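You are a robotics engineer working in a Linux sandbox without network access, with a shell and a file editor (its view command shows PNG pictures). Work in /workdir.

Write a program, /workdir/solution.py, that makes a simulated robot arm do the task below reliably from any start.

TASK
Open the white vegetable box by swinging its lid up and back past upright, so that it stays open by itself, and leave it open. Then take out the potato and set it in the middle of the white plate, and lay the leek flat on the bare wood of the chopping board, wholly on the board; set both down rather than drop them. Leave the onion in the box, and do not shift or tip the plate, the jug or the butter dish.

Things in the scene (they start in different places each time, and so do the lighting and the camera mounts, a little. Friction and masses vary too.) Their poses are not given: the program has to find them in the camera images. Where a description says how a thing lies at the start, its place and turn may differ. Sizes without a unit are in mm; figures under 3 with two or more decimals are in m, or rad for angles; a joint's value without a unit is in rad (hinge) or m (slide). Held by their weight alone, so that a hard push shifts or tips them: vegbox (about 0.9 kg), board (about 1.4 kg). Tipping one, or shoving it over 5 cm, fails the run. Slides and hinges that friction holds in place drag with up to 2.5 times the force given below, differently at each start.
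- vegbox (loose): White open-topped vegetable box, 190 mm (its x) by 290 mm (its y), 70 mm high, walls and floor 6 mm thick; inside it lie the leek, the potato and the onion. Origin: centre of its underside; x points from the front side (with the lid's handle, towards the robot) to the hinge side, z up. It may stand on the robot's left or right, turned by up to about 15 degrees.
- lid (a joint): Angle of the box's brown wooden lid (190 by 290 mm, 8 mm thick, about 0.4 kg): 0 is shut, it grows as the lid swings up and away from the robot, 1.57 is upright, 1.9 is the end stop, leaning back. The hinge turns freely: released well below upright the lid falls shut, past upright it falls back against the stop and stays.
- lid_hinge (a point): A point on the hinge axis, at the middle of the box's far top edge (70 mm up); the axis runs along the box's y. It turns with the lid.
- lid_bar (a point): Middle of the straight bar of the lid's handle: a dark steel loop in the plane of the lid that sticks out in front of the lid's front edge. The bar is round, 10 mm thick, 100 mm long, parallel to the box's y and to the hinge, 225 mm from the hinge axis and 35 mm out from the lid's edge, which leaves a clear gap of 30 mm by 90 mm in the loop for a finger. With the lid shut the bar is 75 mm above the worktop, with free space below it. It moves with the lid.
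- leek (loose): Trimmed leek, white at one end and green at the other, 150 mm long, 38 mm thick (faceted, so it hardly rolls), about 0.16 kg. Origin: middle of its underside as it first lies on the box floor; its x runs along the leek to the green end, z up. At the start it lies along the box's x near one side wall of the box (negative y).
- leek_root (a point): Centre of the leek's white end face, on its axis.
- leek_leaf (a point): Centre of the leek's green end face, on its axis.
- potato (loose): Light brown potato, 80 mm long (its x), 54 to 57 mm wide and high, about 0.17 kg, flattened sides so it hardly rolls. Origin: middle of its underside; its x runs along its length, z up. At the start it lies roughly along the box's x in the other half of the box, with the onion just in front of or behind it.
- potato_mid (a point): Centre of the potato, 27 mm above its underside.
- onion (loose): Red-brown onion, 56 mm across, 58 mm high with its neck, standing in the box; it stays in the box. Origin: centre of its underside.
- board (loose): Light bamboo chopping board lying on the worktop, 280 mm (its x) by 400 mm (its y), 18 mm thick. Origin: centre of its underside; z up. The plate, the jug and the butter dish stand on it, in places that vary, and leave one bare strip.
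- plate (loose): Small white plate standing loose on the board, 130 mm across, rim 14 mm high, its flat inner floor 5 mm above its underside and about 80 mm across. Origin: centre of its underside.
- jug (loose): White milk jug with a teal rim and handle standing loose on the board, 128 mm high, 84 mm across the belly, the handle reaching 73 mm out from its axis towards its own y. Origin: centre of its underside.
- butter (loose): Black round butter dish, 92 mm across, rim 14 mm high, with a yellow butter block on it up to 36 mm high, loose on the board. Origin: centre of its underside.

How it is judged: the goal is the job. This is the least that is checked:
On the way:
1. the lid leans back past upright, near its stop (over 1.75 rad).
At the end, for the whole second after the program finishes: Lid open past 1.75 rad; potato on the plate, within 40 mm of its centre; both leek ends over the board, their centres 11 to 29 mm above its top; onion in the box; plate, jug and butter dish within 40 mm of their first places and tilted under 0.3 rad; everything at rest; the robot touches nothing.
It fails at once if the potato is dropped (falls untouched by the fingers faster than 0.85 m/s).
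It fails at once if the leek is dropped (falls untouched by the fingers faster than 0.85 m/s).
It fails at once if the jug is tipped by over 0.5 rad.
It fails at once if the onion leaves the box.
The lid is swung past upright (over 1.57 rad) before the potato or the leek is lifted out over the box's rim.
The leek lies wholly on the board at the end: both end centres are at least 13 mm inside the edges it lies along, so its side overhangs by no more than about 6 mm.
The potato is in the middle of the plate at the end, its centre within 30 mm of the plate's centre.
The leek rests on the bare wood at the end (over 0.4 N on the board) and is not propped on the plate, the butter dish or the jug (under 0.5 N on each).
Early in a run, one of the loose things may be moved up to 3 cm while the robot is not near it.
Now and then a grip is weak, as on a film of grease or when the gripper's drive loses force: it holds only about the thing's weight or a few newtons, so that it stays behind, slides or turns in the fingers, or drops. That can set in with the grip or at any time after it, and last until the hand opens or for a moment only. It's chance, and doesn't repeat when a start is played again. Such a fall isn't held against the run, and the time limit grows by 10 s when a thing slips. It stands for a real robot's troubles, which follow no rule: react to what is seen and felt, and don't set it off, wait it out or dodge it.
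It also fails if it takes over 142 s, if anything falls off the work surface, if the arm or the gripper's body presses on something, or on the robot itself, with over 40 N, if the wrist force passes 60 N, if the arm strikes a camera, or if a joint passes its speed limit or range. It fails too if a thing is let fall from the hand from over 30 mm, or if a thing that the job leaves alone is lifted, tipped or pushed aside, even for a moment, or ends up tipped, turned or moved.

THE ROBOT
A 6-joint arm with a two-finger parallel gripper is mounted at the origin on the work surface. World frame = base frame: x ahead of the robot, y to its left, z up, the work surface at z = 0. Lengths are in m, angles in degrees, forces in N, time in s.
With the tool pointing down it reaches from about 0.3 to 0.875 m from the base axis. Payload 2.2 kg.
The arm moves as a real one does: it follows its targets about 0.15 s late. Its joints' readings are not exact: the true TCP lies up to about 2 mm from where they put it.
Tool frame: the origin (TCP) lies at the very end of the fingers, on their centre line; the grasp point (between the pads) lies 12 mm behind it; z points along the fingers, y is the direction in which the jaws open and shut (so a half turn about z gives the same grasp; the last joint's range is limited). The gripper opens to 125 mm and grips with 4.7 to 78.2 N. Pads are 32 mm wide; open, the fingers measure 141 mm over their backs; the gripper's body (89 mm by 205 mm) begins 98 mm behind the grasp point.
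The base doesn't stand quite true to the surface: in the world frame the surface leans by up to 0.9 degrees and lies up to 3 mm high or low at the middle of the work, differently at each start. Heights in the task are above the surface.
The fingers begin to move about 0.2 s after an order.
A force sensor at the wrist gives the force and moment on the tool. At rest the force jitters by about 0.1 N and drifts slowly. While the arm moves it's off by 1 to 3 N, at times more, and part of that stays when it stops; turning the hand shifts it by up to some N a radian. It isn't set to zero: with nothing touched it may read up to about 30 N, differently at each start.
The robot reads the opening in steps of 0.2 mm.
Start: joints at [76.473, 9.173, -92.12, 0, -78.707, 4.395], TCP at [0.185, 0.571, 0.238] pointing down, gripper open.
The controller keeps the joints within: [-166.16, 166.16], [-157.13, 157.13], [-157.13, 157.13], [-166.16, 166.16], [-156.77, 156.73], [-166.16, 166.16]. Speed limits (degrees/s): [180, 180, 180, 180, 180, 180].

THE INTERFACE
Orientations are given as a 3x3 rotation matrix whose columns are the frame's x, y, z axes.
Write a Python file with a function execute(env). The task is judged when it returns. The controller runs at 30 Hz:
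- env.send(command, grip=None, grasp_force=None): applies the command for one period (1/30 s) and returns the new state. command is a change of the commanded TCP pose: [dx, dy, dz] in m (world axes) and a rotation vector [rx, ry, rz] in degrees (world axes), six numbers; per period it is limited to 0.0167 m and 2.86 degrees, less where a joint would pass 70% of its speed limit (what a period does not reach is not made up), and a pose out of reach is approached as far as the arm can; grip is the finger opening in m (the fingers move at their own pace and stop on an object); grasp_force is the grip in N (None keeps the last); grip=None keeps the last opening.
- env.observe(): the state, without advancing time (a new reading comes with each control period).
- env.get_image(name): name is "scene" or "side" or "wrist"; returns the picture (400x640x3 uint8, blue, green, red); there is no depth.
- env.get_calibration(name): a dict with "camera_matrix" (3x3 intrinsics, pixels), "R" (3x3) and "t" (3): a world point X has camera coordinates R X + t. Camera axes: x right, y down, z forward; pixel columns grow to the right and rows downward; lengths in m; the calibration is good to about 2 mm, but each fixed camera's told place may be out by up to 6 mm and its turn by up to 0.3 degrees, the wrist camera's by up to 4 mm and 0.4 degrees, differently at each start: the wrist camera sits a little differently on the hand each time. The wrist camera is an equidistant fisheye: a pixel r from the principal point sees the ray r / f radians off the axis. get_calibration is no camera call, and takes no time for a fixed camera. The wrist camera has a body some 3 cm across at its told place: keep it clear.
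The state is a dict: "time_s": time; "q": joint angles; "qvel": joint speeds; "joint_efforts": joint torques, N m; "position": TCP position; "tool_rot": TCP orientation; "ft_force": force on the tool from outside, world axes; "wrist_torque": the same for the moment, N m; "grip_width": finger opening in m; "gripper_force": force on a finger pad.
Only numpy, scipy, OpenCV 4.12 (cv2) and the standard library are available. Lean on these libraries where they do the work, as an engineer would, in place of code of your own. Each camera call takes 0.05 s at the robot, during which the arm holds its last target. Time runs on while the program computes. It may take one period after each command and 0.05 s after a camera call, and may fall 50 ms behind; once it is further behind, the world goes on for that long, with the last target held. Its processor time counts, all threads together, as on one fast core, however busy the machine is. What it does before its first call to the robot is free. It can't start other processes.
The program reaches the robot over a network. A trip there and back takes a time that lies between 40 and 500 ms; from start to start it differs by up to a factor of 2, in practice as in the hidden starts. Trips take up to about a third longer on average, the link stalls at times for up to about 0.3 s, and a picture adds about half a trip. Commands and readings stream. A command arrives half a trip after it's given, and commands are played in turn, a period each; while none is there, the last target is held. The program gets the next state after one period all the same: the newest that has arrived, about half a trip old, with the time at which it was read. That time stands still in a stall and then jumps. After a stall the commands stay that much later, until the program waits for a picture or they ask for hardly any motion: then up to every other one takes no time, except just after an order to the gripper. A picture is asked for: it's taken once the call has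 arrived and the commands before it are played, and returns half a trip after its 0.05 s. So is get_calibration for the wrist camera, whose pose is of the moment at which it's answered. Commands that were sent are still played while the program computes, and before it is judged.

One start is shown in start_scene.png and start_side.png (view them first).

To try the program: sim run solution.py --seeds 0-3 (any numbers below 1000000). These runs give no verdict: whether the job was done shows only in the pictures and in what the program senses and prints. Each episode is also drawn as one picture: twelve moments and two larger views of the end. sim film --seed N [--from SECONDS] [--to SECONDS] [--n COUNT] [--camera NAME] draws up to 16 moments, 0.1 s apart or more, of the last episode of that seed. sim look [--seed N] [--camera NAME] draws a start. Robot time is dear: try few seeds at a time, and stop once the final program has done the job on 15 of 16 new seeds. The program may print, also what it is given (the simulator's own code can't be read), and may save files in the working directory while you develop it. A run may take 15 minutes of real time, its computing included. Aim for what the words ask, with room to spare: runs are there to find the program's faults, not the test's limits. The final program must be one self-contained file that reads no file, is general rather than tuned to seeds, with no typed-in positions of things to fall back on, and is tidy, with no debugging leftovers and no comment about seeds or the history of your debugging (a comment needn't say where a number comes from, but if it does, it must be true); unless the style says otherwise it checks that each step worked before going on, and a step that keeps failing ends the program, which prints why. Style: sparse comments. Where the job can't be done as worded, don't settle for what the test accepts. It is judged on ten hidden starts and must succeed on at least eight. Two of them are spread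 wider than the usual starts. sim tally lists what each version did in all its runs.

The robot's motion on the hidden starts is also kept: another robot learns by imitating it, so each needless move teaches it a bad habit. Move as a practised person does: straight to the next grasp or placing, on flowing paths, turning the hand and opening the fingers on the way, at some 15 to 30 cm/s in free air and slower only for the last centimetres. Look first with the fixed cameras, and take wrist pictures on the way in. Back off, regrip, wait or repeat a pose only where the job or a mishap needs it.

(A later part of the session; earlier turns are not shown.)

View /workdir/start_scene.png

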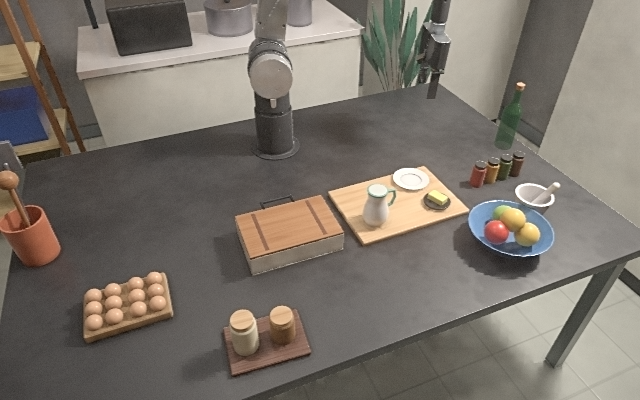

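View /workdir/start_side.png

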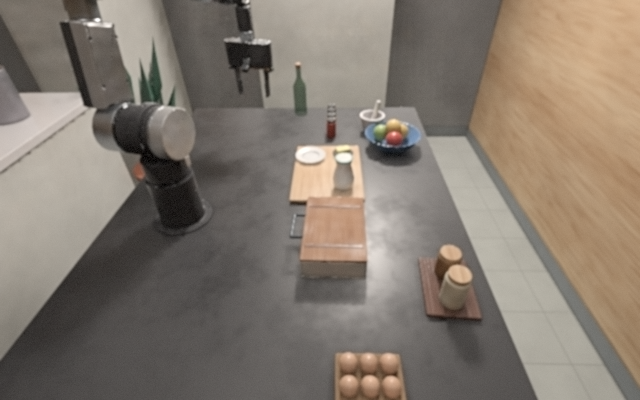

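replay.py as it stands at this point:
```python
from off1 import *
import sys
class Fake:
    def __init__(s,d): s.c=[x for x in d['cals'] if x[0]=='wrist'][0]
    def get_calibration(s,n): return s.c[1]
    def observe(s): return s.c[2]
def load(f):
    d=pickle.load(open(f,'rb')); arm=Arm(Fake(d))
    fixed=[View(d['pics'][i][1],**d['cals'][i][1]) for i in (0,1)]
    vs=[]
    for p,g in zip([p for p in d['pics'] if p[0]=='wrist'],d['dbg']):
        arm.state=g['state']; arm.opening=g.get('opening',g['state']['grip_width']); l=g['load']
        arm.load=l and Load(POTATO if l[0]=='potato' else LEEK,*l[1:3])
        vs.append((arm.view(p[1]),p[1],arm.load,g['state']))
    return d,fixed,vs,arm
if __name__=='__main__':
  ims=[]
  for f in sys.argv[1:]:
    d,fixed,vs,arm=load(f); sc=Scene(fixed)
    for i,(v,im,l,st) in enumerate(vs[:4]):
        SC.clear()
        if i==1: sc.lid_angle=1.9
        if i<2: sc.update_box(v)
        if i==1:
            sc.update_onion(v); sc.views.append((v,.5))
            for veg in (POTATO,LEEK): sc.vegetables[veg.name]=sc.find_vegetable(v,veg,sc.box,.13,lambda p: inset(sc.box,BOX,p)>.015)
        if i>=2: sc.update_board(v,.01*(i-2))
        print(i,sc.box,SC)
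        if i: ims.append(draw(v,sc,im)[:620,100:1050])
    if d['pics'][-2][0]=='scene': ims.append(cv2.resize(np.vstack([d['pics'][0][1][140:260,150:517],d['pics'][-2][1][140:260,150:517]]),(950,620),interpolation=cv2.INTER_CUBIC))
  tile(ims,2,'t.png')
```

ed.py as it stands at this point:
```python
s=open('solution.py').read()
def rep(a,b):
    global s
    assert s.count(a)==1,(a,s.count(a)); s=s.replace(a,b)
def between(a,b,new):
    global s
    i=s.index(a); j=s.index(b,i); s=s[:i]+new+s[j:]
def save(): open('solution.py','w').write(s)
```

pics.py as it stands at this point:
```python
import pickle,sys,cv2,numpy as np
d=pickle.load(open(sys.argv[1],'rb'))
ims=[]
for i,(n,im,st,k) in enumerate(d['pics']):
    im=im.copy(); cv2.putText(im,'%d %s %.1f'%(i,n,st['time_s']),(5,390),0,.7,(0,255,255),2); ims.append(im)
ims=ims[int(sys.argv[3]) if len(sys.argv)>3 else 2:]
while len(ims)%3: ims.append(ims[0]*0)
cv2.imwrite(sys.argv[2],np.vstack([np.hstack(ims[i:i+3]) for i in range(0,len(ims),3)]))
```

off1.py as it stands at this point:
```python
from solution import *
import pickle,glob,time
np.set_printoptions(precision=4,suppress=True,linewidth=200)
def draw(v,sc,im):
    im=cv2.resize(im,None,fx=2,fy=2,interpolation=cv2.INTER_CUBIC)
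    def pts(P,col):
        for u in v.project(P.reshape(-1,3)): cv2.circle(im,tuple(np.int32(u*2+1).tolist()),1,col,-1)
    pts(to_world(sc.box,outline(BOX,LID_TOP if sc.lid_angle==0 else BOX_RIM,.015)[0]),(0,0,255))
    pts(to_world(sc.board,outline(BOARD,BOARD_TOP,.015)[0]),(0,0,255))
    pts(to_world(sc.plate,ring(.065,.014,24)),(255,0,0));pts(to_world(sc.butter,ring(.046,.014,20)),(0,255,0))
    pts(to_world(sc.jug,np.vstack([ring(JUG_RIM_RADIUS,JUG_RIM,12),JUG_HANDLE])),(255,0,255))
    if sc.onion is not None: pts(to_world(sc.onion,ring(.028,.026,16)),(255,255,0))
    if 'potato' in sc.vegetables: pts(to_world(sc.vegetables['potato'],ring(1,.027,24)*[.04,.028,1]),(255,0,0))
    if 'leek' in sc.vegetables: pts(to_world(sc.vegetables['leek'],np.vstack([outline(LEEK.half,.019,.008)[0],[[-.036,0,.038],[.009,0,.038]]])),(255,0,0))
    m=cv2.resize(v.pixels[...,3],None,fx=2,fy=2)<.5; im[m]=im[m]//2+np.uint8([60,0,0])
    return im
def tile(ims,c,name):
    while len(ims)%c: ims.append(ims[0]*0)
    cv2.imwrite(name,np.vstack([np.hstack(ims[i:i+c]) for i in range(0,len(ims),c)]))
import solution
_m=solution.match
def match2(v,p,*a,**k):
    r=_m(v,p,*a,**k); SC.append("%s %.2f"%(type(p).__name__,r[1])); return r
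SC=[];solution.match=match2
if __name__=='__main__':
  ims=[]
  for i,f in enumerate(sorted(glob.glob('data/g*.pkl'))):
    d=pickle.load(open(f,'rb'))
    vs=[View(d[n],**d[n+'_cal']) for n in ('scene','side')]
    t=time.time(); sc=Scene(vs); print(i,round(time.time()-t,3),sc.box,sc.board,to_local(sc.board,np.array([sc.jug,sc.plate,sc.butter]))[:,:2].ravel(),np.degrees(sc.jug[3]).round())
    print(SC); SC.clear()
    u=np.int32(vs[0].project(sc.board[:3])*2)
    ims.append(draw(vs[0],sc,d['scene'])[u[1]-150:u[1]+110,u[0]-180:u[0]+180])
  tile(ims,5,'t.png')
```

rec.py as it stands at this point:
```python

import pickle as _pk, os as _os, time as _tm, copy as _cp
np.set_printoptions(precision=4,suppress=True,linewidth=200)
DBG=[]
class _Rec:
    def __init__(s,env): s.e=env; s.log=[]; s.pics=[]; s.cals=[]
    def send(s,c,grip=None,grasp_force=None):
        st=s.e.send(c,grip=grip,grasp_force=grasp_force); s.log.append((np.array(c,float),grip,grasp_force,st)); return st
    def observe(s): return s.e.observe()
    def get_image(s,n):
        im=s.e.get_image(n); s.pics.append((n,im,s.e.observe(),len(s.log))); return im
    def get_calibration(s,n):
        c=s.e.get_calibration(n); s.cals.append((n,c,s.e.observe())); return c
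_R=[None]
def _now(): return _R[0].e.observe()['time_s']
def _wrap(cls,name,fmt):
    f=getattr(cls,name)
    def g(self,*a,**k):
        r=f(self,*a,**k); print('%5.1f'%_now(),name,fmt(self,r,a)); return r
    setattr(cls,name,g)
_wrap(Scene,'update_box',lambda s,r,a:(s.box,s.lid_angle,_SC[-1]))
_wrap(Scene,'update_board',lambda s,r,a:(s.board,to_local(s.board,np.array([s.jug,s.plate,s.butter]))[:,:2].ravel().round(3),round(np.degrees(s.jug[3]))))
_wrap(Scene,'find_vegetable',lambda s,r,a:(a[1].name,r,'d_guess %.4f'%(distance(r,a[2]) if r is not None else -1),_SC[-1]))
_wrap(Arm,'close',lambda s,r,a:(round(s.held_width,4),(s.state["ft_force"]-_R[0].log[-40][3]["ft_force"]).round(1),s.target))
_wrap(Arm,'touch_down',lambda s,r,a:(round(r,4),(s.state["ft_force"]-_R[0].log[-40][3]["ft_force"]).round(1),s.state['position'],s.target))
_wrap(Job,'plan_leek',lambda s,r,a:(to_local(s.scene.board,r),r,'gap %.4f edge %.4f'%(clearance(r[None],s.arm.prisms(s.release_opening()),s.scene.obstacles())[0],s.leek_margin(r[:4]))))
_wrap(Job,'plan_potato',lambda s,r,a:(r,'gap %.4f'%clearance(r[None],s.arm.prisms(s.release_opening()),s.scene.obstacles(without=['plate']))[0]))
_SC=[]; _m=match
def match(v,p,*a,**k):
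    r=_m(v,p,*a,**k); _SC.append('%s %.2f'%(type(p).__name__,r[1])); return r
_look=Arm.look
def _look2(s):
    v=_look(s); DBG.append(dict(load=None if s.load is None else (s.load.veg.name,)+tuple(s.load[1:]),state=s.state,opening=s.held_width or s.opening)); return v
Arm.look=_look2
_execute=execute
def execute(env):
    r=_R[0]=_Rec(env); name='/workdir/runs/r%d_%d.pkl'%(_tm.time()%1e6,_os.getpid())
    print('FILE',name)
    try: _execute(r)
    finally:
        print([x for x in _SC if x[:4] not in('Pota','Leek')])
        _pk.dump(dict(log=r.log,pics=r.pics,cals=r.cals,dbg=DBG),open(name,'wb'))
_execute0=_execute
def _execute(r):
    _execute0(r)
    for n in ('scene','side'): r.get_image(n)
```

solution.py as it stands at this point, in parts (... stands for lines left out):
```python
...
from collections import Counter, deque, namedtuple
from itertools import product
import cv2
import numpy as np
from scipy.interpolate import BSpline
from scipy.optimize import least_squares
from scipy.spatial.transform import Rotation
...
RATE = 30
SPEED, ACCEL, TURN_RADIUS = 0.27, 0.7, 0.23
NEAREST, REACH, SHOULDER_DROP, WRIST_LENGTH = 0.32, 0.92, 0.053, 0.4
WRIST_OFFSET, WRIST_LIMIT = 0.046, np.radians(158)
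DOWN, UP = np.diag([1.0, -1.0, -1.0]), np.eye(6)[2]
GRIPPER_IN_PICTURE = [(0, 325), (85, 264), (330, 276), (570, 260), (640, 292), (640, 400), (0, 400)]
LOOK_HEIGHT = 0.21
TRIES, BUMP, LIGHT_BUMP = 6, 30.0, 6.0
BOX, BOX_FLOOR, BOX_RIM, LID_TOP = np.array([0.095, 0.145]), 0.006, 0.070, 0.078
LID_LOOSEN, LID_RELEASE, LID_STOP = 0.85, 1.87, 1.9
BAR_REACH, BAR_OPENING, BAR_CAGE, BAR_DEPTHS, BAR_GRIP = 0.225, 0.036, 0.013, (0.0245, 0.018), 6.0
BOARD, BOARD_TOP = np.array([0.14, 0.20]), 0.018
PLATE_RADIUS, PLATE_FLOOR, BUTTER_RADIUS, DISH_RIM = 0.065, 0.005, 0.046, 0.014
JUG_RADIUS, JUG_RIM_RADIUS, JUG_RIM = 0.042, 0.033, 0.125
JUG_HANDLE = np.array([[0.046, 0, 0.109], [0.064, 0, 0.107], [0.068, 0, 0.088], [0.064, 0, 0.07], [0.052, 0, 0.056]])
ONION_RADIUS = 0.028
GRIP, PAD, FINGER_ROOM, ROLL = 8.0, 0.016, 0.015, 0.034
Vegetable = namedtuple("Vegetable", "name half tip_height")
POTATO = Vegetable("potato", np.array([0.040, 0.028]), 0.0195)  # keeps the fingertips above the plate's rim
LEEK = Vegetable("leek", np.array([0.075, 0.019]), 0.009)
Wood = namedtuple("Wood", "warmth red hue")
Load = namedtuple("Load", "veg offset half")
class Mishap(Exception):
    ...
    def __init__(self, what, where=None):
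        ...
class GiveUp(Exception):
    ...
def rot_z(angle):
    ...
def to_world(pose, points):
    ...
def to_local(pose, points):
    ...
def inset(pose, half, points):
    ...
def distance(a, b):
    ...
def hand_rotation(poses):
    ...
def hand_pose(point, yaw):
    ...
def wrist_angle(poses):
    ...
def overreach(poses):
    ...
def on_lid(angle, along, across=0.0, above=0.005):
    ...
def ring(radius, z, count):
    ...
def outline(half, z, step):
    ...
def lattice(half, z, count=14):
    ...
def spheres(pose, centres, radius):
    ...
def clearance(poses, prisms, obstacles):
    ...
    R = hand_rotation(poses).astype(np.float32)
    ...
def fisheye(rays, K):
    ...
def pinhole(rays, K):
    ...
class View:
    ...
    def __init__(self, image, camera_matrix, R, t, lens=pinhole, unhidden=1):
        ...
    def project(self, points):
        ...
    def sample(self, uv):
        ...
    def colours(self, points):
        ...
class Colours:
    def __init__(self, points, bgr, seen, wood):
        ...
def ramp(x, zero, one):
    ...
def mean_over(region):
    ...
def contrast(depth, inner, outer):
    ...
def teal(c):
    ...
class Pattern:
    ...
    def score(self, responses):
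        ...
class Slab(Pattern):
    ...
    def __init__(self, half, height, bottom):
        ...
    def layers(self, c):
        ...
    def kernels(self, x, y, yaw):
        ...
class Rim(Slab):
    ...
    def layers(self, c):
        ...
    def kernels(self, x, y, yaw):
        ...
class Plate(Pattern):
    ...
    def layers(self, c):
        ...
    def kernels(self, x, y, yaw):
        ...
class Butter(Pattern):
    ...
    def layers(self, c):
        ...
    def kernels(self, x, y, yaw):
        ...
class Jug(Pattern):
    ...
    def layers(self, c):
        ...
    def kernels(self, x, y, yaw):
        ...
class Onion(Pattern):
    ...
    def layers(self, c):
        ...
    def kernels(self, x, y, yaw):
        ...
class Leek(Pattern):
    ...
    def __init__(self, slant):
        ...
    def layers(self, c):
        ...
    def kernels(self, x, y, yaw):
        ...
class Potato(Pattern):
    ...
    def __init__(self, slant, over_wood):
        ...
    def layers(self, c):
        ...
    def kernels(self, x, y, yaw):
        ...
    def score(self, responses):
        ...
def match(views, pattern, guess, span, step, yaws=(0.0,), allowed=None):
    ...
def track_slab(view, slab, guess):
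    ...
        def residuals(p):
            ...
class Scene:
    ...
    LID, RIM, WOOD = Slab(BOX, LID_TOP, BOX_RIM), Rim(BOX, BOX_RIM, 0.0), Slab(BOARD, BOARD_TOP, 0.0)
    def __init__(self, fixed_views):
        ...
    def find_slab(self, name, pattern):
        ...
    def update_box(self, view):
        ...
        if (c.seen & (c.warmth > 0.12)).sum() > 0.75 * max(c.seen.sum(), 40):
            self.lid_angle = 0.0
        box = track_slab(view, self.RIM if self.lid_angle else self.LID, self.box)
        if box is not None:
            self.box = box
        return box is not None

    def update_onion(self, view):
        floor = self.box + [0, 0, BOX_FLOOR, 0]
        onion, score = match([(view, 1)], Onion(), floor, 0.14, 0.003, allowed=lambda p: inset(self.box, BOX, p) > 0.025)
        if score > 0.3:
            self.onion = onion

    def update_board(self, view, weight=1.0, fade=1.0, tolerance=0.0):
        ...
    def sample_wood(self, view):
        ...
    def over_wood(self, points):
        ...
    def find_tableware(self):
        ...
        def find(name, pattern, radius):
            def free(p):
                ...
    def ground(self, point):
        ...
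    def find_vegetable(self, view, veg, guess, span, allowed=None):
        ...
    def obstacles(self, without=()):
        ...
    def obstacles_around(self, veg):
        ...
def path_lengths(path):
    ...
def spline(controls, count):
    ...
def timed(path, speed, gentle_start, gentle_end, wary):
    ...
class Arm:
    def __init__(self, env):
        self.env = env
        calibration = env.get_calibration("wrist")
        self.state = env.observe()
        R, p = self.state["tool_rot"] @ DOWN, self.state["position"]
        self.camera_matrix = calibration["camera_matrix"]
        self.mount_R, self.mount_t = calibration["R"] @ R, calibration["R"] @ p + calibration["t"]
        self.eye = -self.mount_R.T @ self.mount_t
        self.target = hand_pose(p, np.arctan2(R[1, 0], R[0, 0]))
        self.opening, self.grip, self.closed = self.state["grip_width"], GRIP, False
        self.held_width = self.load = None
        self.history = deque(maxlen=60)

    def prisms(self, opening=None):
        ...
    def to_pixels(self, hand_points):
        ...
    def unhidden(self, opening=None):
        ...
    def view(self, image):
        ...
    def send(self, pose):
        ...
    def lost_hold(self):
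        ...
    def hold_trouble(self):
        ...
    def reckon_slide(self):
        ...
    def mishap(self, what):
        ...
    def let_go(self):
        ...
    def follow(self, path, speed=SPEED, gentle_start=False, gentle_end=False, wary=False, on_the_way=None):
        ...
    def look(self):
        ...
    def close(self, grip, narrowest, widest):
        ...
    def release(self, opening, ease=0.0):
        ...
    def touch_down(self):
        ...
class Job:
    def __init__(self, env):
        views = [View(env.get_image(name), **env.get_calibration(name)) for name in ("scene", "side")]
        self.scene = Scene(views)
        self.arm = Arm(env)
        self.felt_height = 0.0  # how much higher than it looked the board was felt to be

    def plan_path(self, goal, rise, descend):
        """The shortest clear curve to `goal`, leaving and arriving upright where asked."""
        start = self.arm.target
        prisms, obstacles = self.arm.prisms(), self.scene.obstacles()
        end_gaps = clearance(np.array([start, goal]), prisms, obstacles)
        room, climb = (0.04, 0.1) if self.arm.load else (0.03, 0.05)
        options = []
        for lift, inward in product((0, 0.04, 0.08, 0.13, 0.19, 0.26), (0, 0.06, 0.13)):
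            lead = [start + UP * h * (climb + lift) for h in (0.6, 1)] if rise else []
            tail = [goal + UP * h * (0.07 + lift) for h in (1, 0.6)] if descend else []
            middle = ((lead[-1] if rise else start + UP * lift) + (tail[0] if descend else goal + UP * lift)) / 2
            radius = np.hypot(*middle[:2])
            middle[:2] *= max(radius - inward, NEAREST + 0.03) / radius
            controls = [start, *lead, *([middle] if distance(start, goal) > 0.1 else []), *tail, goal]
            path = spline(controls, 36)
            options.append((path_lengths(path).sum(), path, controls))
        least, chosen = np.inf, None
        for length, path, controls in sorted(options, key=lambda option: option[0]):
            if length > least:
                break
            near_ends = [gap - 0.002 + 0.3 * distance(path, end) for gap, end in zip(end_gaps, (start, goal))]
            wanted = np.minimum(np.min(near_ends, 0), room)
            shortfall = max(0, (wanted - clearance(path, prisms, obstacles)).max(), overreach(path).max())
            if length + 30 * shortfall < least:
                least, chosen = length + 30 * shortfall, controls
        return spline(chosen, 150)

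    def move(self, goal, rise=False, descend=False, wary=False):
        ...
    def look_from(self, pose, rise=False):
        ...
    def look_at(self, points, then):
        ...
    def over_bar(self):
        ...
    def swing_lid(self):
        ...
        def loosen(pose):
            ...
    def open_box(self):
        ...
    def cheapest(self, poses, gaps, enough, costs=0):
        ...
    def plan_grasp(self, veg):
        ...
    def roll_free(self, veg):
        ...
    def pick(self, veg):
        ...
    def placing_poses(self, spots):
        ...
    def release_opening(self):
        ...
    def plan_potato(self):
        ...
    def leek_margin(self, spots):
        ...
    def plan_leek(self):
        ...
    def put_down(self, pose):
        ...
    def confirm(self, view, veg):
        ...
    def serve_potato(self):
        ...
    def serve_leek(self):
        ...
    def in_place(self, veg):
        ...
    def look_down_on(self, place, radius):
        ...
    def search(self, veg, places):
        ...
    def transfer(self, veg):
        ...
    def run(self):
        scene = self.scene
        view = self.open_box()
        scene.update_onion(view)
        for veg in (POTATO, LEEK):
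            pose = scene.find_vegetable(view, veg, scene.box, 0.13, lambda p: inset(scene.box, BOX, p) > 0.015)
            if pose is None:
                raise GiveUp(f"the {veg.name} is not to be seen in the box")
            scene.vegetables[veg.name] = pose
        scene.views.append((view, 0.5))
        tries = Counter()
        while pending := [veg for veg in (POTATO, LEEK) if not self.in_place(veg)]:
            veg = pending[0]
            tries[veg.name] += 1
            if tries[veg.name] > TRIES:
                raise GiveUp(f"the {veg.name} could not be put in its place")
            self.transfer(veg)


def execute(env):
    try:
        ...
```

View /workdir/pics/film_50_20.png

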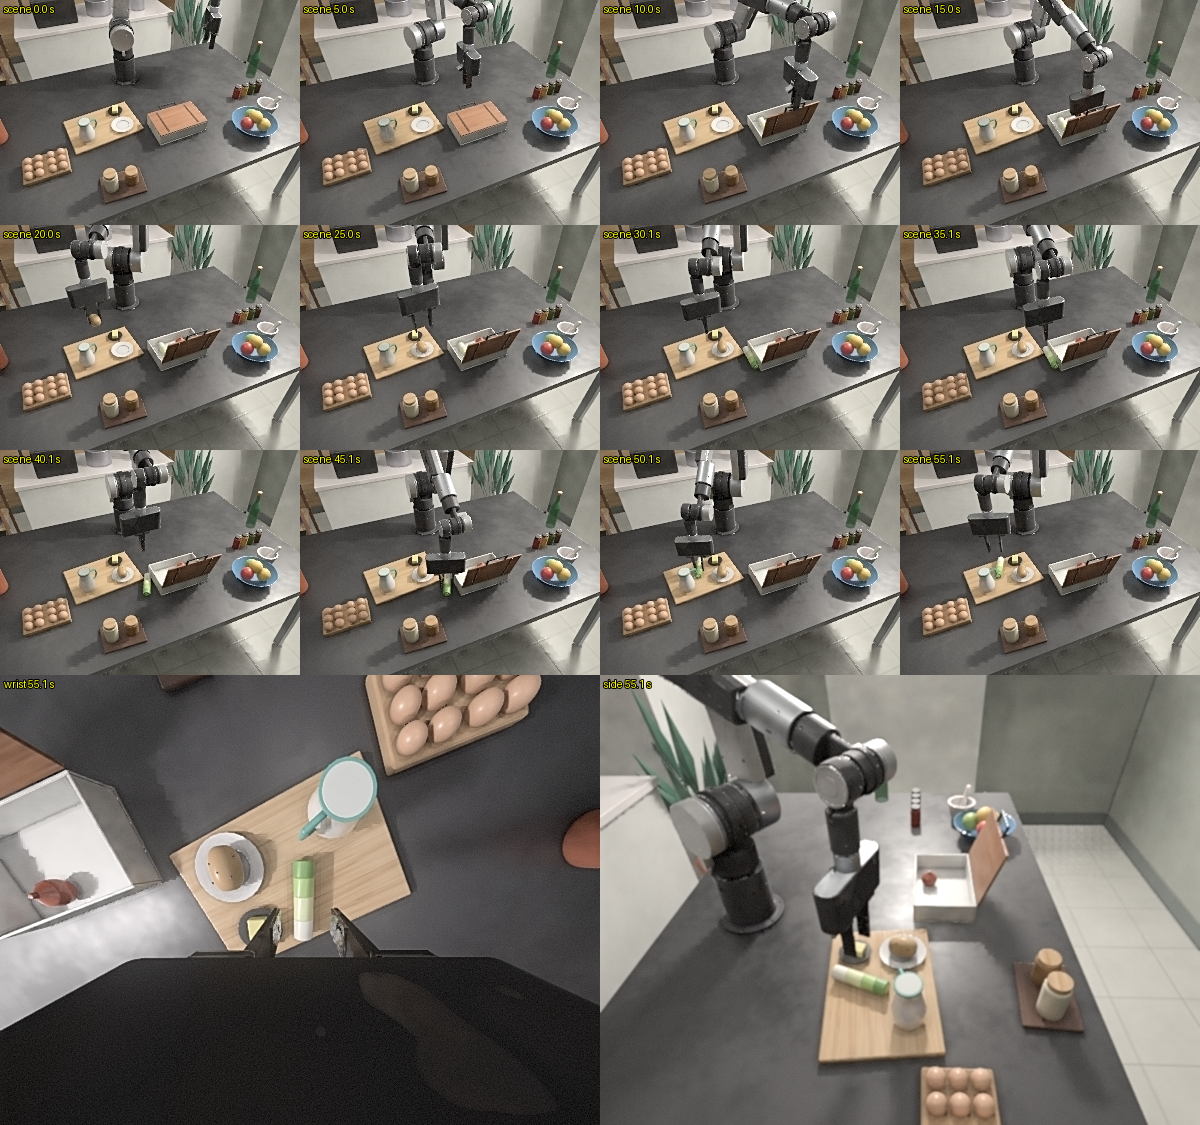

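```bash
cd /workdir && cat > o8.py <<'EOF'
from replay import *
import glob
for f in sorted(glob.glob('runs/r21*')):
    try:
        d,fixed,vs,arm=load(f)
        if d['pics'][-2][0]!='scene': continue
    except Exception as e: continue
    sc=Scene(fixed); sc.update_box(vs[0][0]); sc.lid_angle=1.9; sc.update_box(vs[1][0])
    end=[View(d['pics'][i-2][1],**d['cals'][i][1]) for i in (0,1)]
    along,across=np.meshgrid(np.linspace(.06,.17,8),np.linspace(-.11,.11,8))
    def share(v,p):
        c=v.colours(to_world(sc.box,p)); return round(float((c.seen&(c.warmth>.12)).mean()),2)
    print(f,[[share(v,on_lid(a,along,across)) for v in V for a in (1.9,0)] for V in (fixed,end)])
EOF
python3 o8.py
```

```text
runs/r215113_10128.pkl [[0.95, 1.0, 0.0, 1.0], [1.0, 0.92, 1.0, 0.06]]
runs/r215113_10129.pkl [[0.72, 1.0, 0.0, 0.92], [1.0, 0.58, 0.55, 0.2]]
runs/r215114_10131.pkl [[0.91, 1.0, 0.08, 1.0], [0.84, 0.78, 1.0, 0.0]]
runs/r215114_10132.pkl [[1.0, 1.0, 0.0, 1.0], [1.0, 0.94, 1.0, 0.42]]
runs/r215306_13756.pkl [[0.72, 1.0, 0.0, 0.95], [1.0, 0.58, 0.5, 0.17]]
runs/r215306_13759.pkl [[1.0, 1.0, 0.48, 1.0], [1.0, 0.73, 1.0, 0.41]]
runs/r215306_13761.pkl [[0.77, 1.0, 0.27, 1.0], [1.0, 0.28, 1.0, 0.14]]
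runs/r215306_13762.pkl [[1.0, 1.0, 0.0, 1.0], [1.0, 0.66, 1.0, 0.08]]
runs/r215505_19759.pkl [[0.86, 1.0, 0.41, 1.0], [1.0, 0.55, 1.0, 0.11]]
runs/r215700_21941.pkl [[0.97, 1.0, 0.03, 1.0], [1.0, 0.78, 1.0, 0.03]]
runs/r215774_23535.pkl [[0.86, 1.0, 0.2, 1.0], [1.0, 0.56, 1.0, 0.2]]
runs/r215838_24426.pkl [[0.36, 0.88, 0.25, 0.91], [1.0, 0.62, 0.92, 0.25]]
runs/r215973_26112.pkl [[1.0, 1.0, 0.0, 1.0], [1.0, 0.67, 1.0, 0.03]]
runs/r215973_26113.pkl [[0.86, 1.0, 0.19, 1.0], [1.0, 0.52, 1.0, 0.17]]
runs/r215974_26110.pkl [[0.8, 1.0, 0.3, 1.0], [1.0, 0.36, 1.0, 0.28]]
runs/r215974_26111.pkl [[0.73, 1.0, 0.0, 0.97], [1.0, 0.56, 0.44, 0.17]]
runs/r216163_29753.pkl [[0.95, 1.0, 0.0, 1.0], [1.0, 0.61, 1.0, 0.12]]
runs/r216163_29754.pkl [[0.94, 1.0, 0.0, 1.0], [1.0, 0.5, 1.0, 0.14]]
runs/r216213_31728.pkl [[0.94, 1.0, 0.02, 1.0], [1.0, 1.0, 1.0, 0.08]]
runs/r216321_684.pkl [[0.81, 1.0, 0.19, 0.83], [0.0, 0.05, 0.19, 0.03]]
runs/r216392_1757.pkl [[0.97, 1.0, 0.0, 1.0], [1.0, 0.98, 1.0, 0.31]]
runs/r216593_2805.pkl [[0.81, 1.0, 0.19, 0.83], [1.0, 0.47, 1.0, 0.12]]
```

```bash
cd /workdir && cat > e4.py <<'EOF'
from ed import *
rep('''    def update_onion(self, view):''','''    def box_stands_open(self, views):
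        """Whether wood shows where the open lid belongs, and not where the shut one would lie."""
        along, across = np.meshgrid(np.linspace(0.06, 0.17, 8), np.linspace(-0.11, 0.11, 8))
        opened, shut = ([(view.colours(to_world(self.box, on_lid(angle, along, across))).warmth > 0.12).mean()
                         for view in views] for angle in (LID_STOP, 0.0))
        return max(opened) > 0.5 and min(shut) < 0.65

    def update_onion(self, view):''')
rep('''        views = [View(env.get_image(name), **env.get_calibration(name)) for name in ("scene", "side")]
        self.scene = Scene(views)
''','''        self.env = env
        self.scene = Scene(self.fixed_views())
''')
rep('''    def plan_path(self, goal''','''    def fixed_views(self):
        return [View(self.env.get_image(name), **self.env.get_calibration(name)) for name in ("scene", "side")]

    def plan_path(self, goal''')
rep('''            self.transfer(veg)

''','''            self.transfer(veg)
        if not scene.box_stands_open(self.fixed_views()):
            raise GiveUp("the box no longer stands open")

''')
save()
EOF
python3 e4.py; python3 -c "import solution"; md5sum solution.py; sim run solution.py --seeds 100-103; sim tally | tail -2
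```

```text
e0f1c846420d2f97d194b2ca855c7067  solution.py
seed 100: ran (41.82 s, 0.47 s of it while the program computed)
  peaks (forces smoothed over 0.04 s; joint_speed as a share of its limit): {'wrist_N': 16.97, 'joint_speed': 0.47}
  printed:
    leek: it slipped out of the fingers
    done: lid open, potato on the plate, leek on the board
seed 101: ran (38.25 s, 0.43 s of it while the program computed)
  peaks (forces smoothed over 0.04 s; joint_speed as a share of its limit): {'wrist_N': 15.48, 'joint_speed': 0.42}
  printed:
    done: lid open, potato on the plate, leek on the board
seed 102: ran (14.9 s, 0.05 s of it while the program computed)
  peaks (forces smoothed over 0.04 s; joint_speed as a share of its limit): {'wrist_N': 5.44, 'joint_speed': 0.38}
  printed:
    stopped: the potato is not to be seen in the box
seed 103: ran (38.33 s, 0.22 s of it while the program computed)
  peaks (forces smoothed over 0.04 s; joint_speed as a share of its limit): {'wrist_N': 14.89, 'joint_speed': 0.41}
  printed:
    done: lid open, potato on the plate, leek on the board
seed 100 drawn, picture: /workdir/pics/film_54_100.png
seed 101 drawn, picture: /workdir/pics/film_54_101.png
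seed 102 drawn, picture: /workdir/pics/film_54_102.png
seed 103 drawn, picture: /workdir/pics/film_54_103.png
4 run
version 19, dev_a.py: 1 runs, on seeds 20; peak wrist force 13 N, highest fall 71 mm, largest shift of a thing to be left alone 1 mm
version 20, solution.py as it stands: 4 runs, on seeds 100-103; peak wrist force 17 N, highest fall 0 mm, largest shift of a thing to be left alone 2 mm
```

View /workdir/pics/film_54_102.png

```bash
cd /workdir && cat solution.py rec.py > dev.py; sed -i "s/print(\[x for x in _SC if x\[:4\] not in('Pota','Leek')\])/print(_SC)/" dev.py; sim run dev.py --seeds 102 | sed 's/array//g;s/np.float64//g' > last.txt; cat last.txt; python3 pics.py $(grep FILE last.txt | awk '{print $2}') t.png
```

View /workdir/t.png

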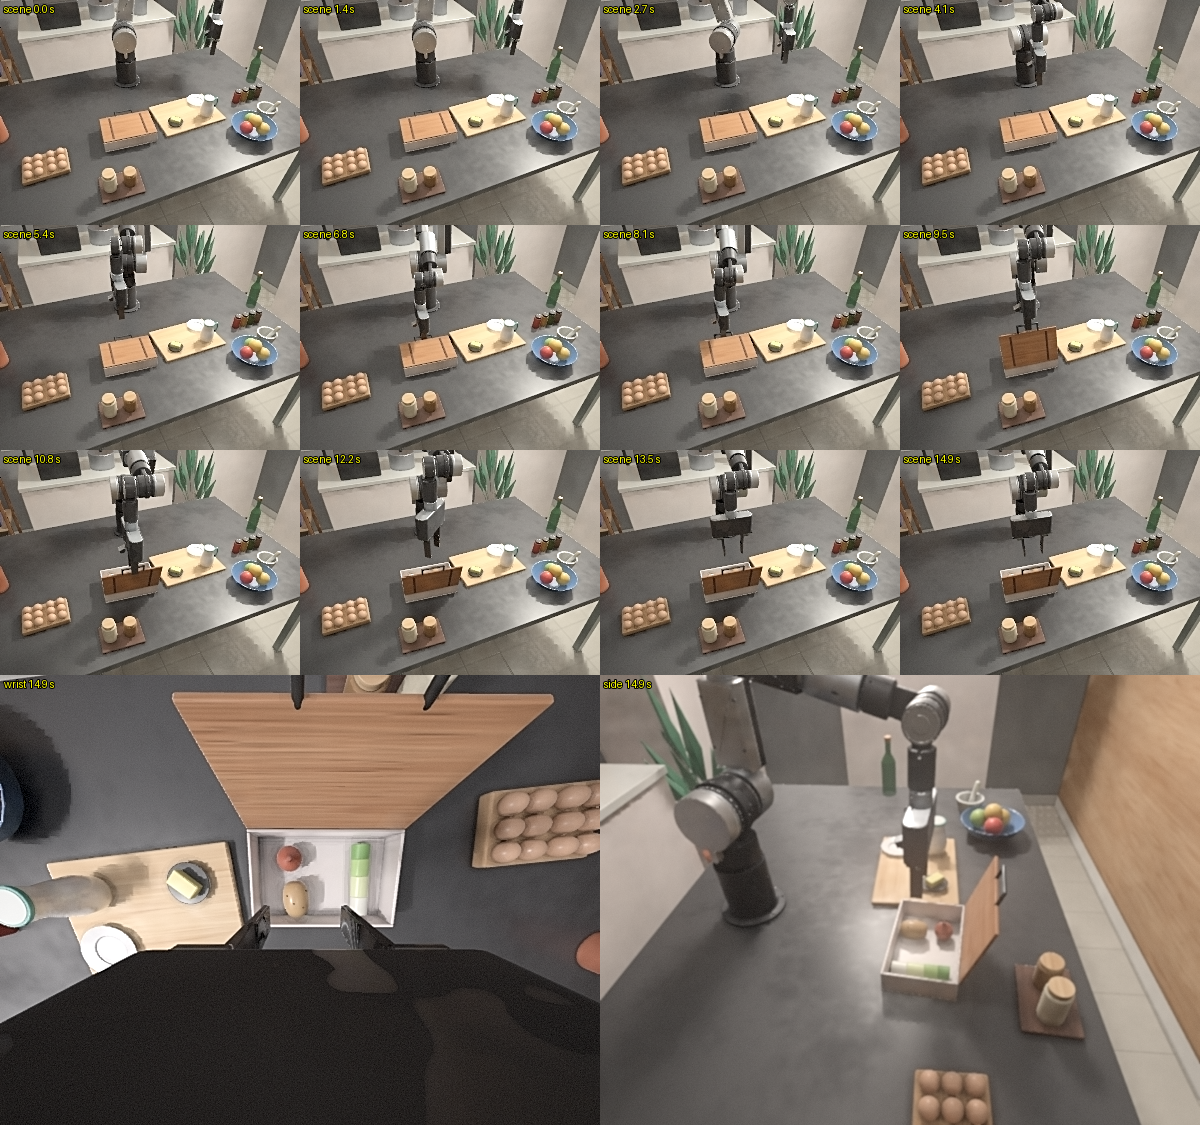

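```text
seed 102: ran (15.71 s)
  peaks (forces smoothed over 0.04 s; joint_speed as a share of its limit): {'wrist_N': 5.44, 'joint_speed': 0.38}
  printed:
    FILE /workdir/runs/r216775_7711.pkl
      5.1 update_box (([ 0.5538, -0.1653, -0.0061, -0.0997]), 0.0, 'Slab 0.61')
      7.3 close (0.0091, ([-3.1,  0. ,  3.5]), ([ 0.4244, -0.1523,  0.0444,  1.4711,  0.    ,  0.    ]))
     13.4 update_box (([ 0.5587, -0.1671, -0.0088, -0.107 ]), 1.9, 'Rim 0.50')
     13.4 find_vegetable ('potato', None, 'd_guess -1.0000', 'Potato 0.19')
    stopped: the potato is not to be seen in the box
    ['Slab 0.16', 'Slab 0.15', 'Plate 0.03', 'Plate 0.04', 'Butter 0.09', 'Butter 0.09', 'Jug 0.04', 'Jug 0.03', 'Slab 0.61', 'Rim 0.50', 'Onion 0.91', 'Potato 0.18', 'Potato 0.19']
seed 102 drawn, picture: /workdir/pics/film_55_102.png
1 run
```

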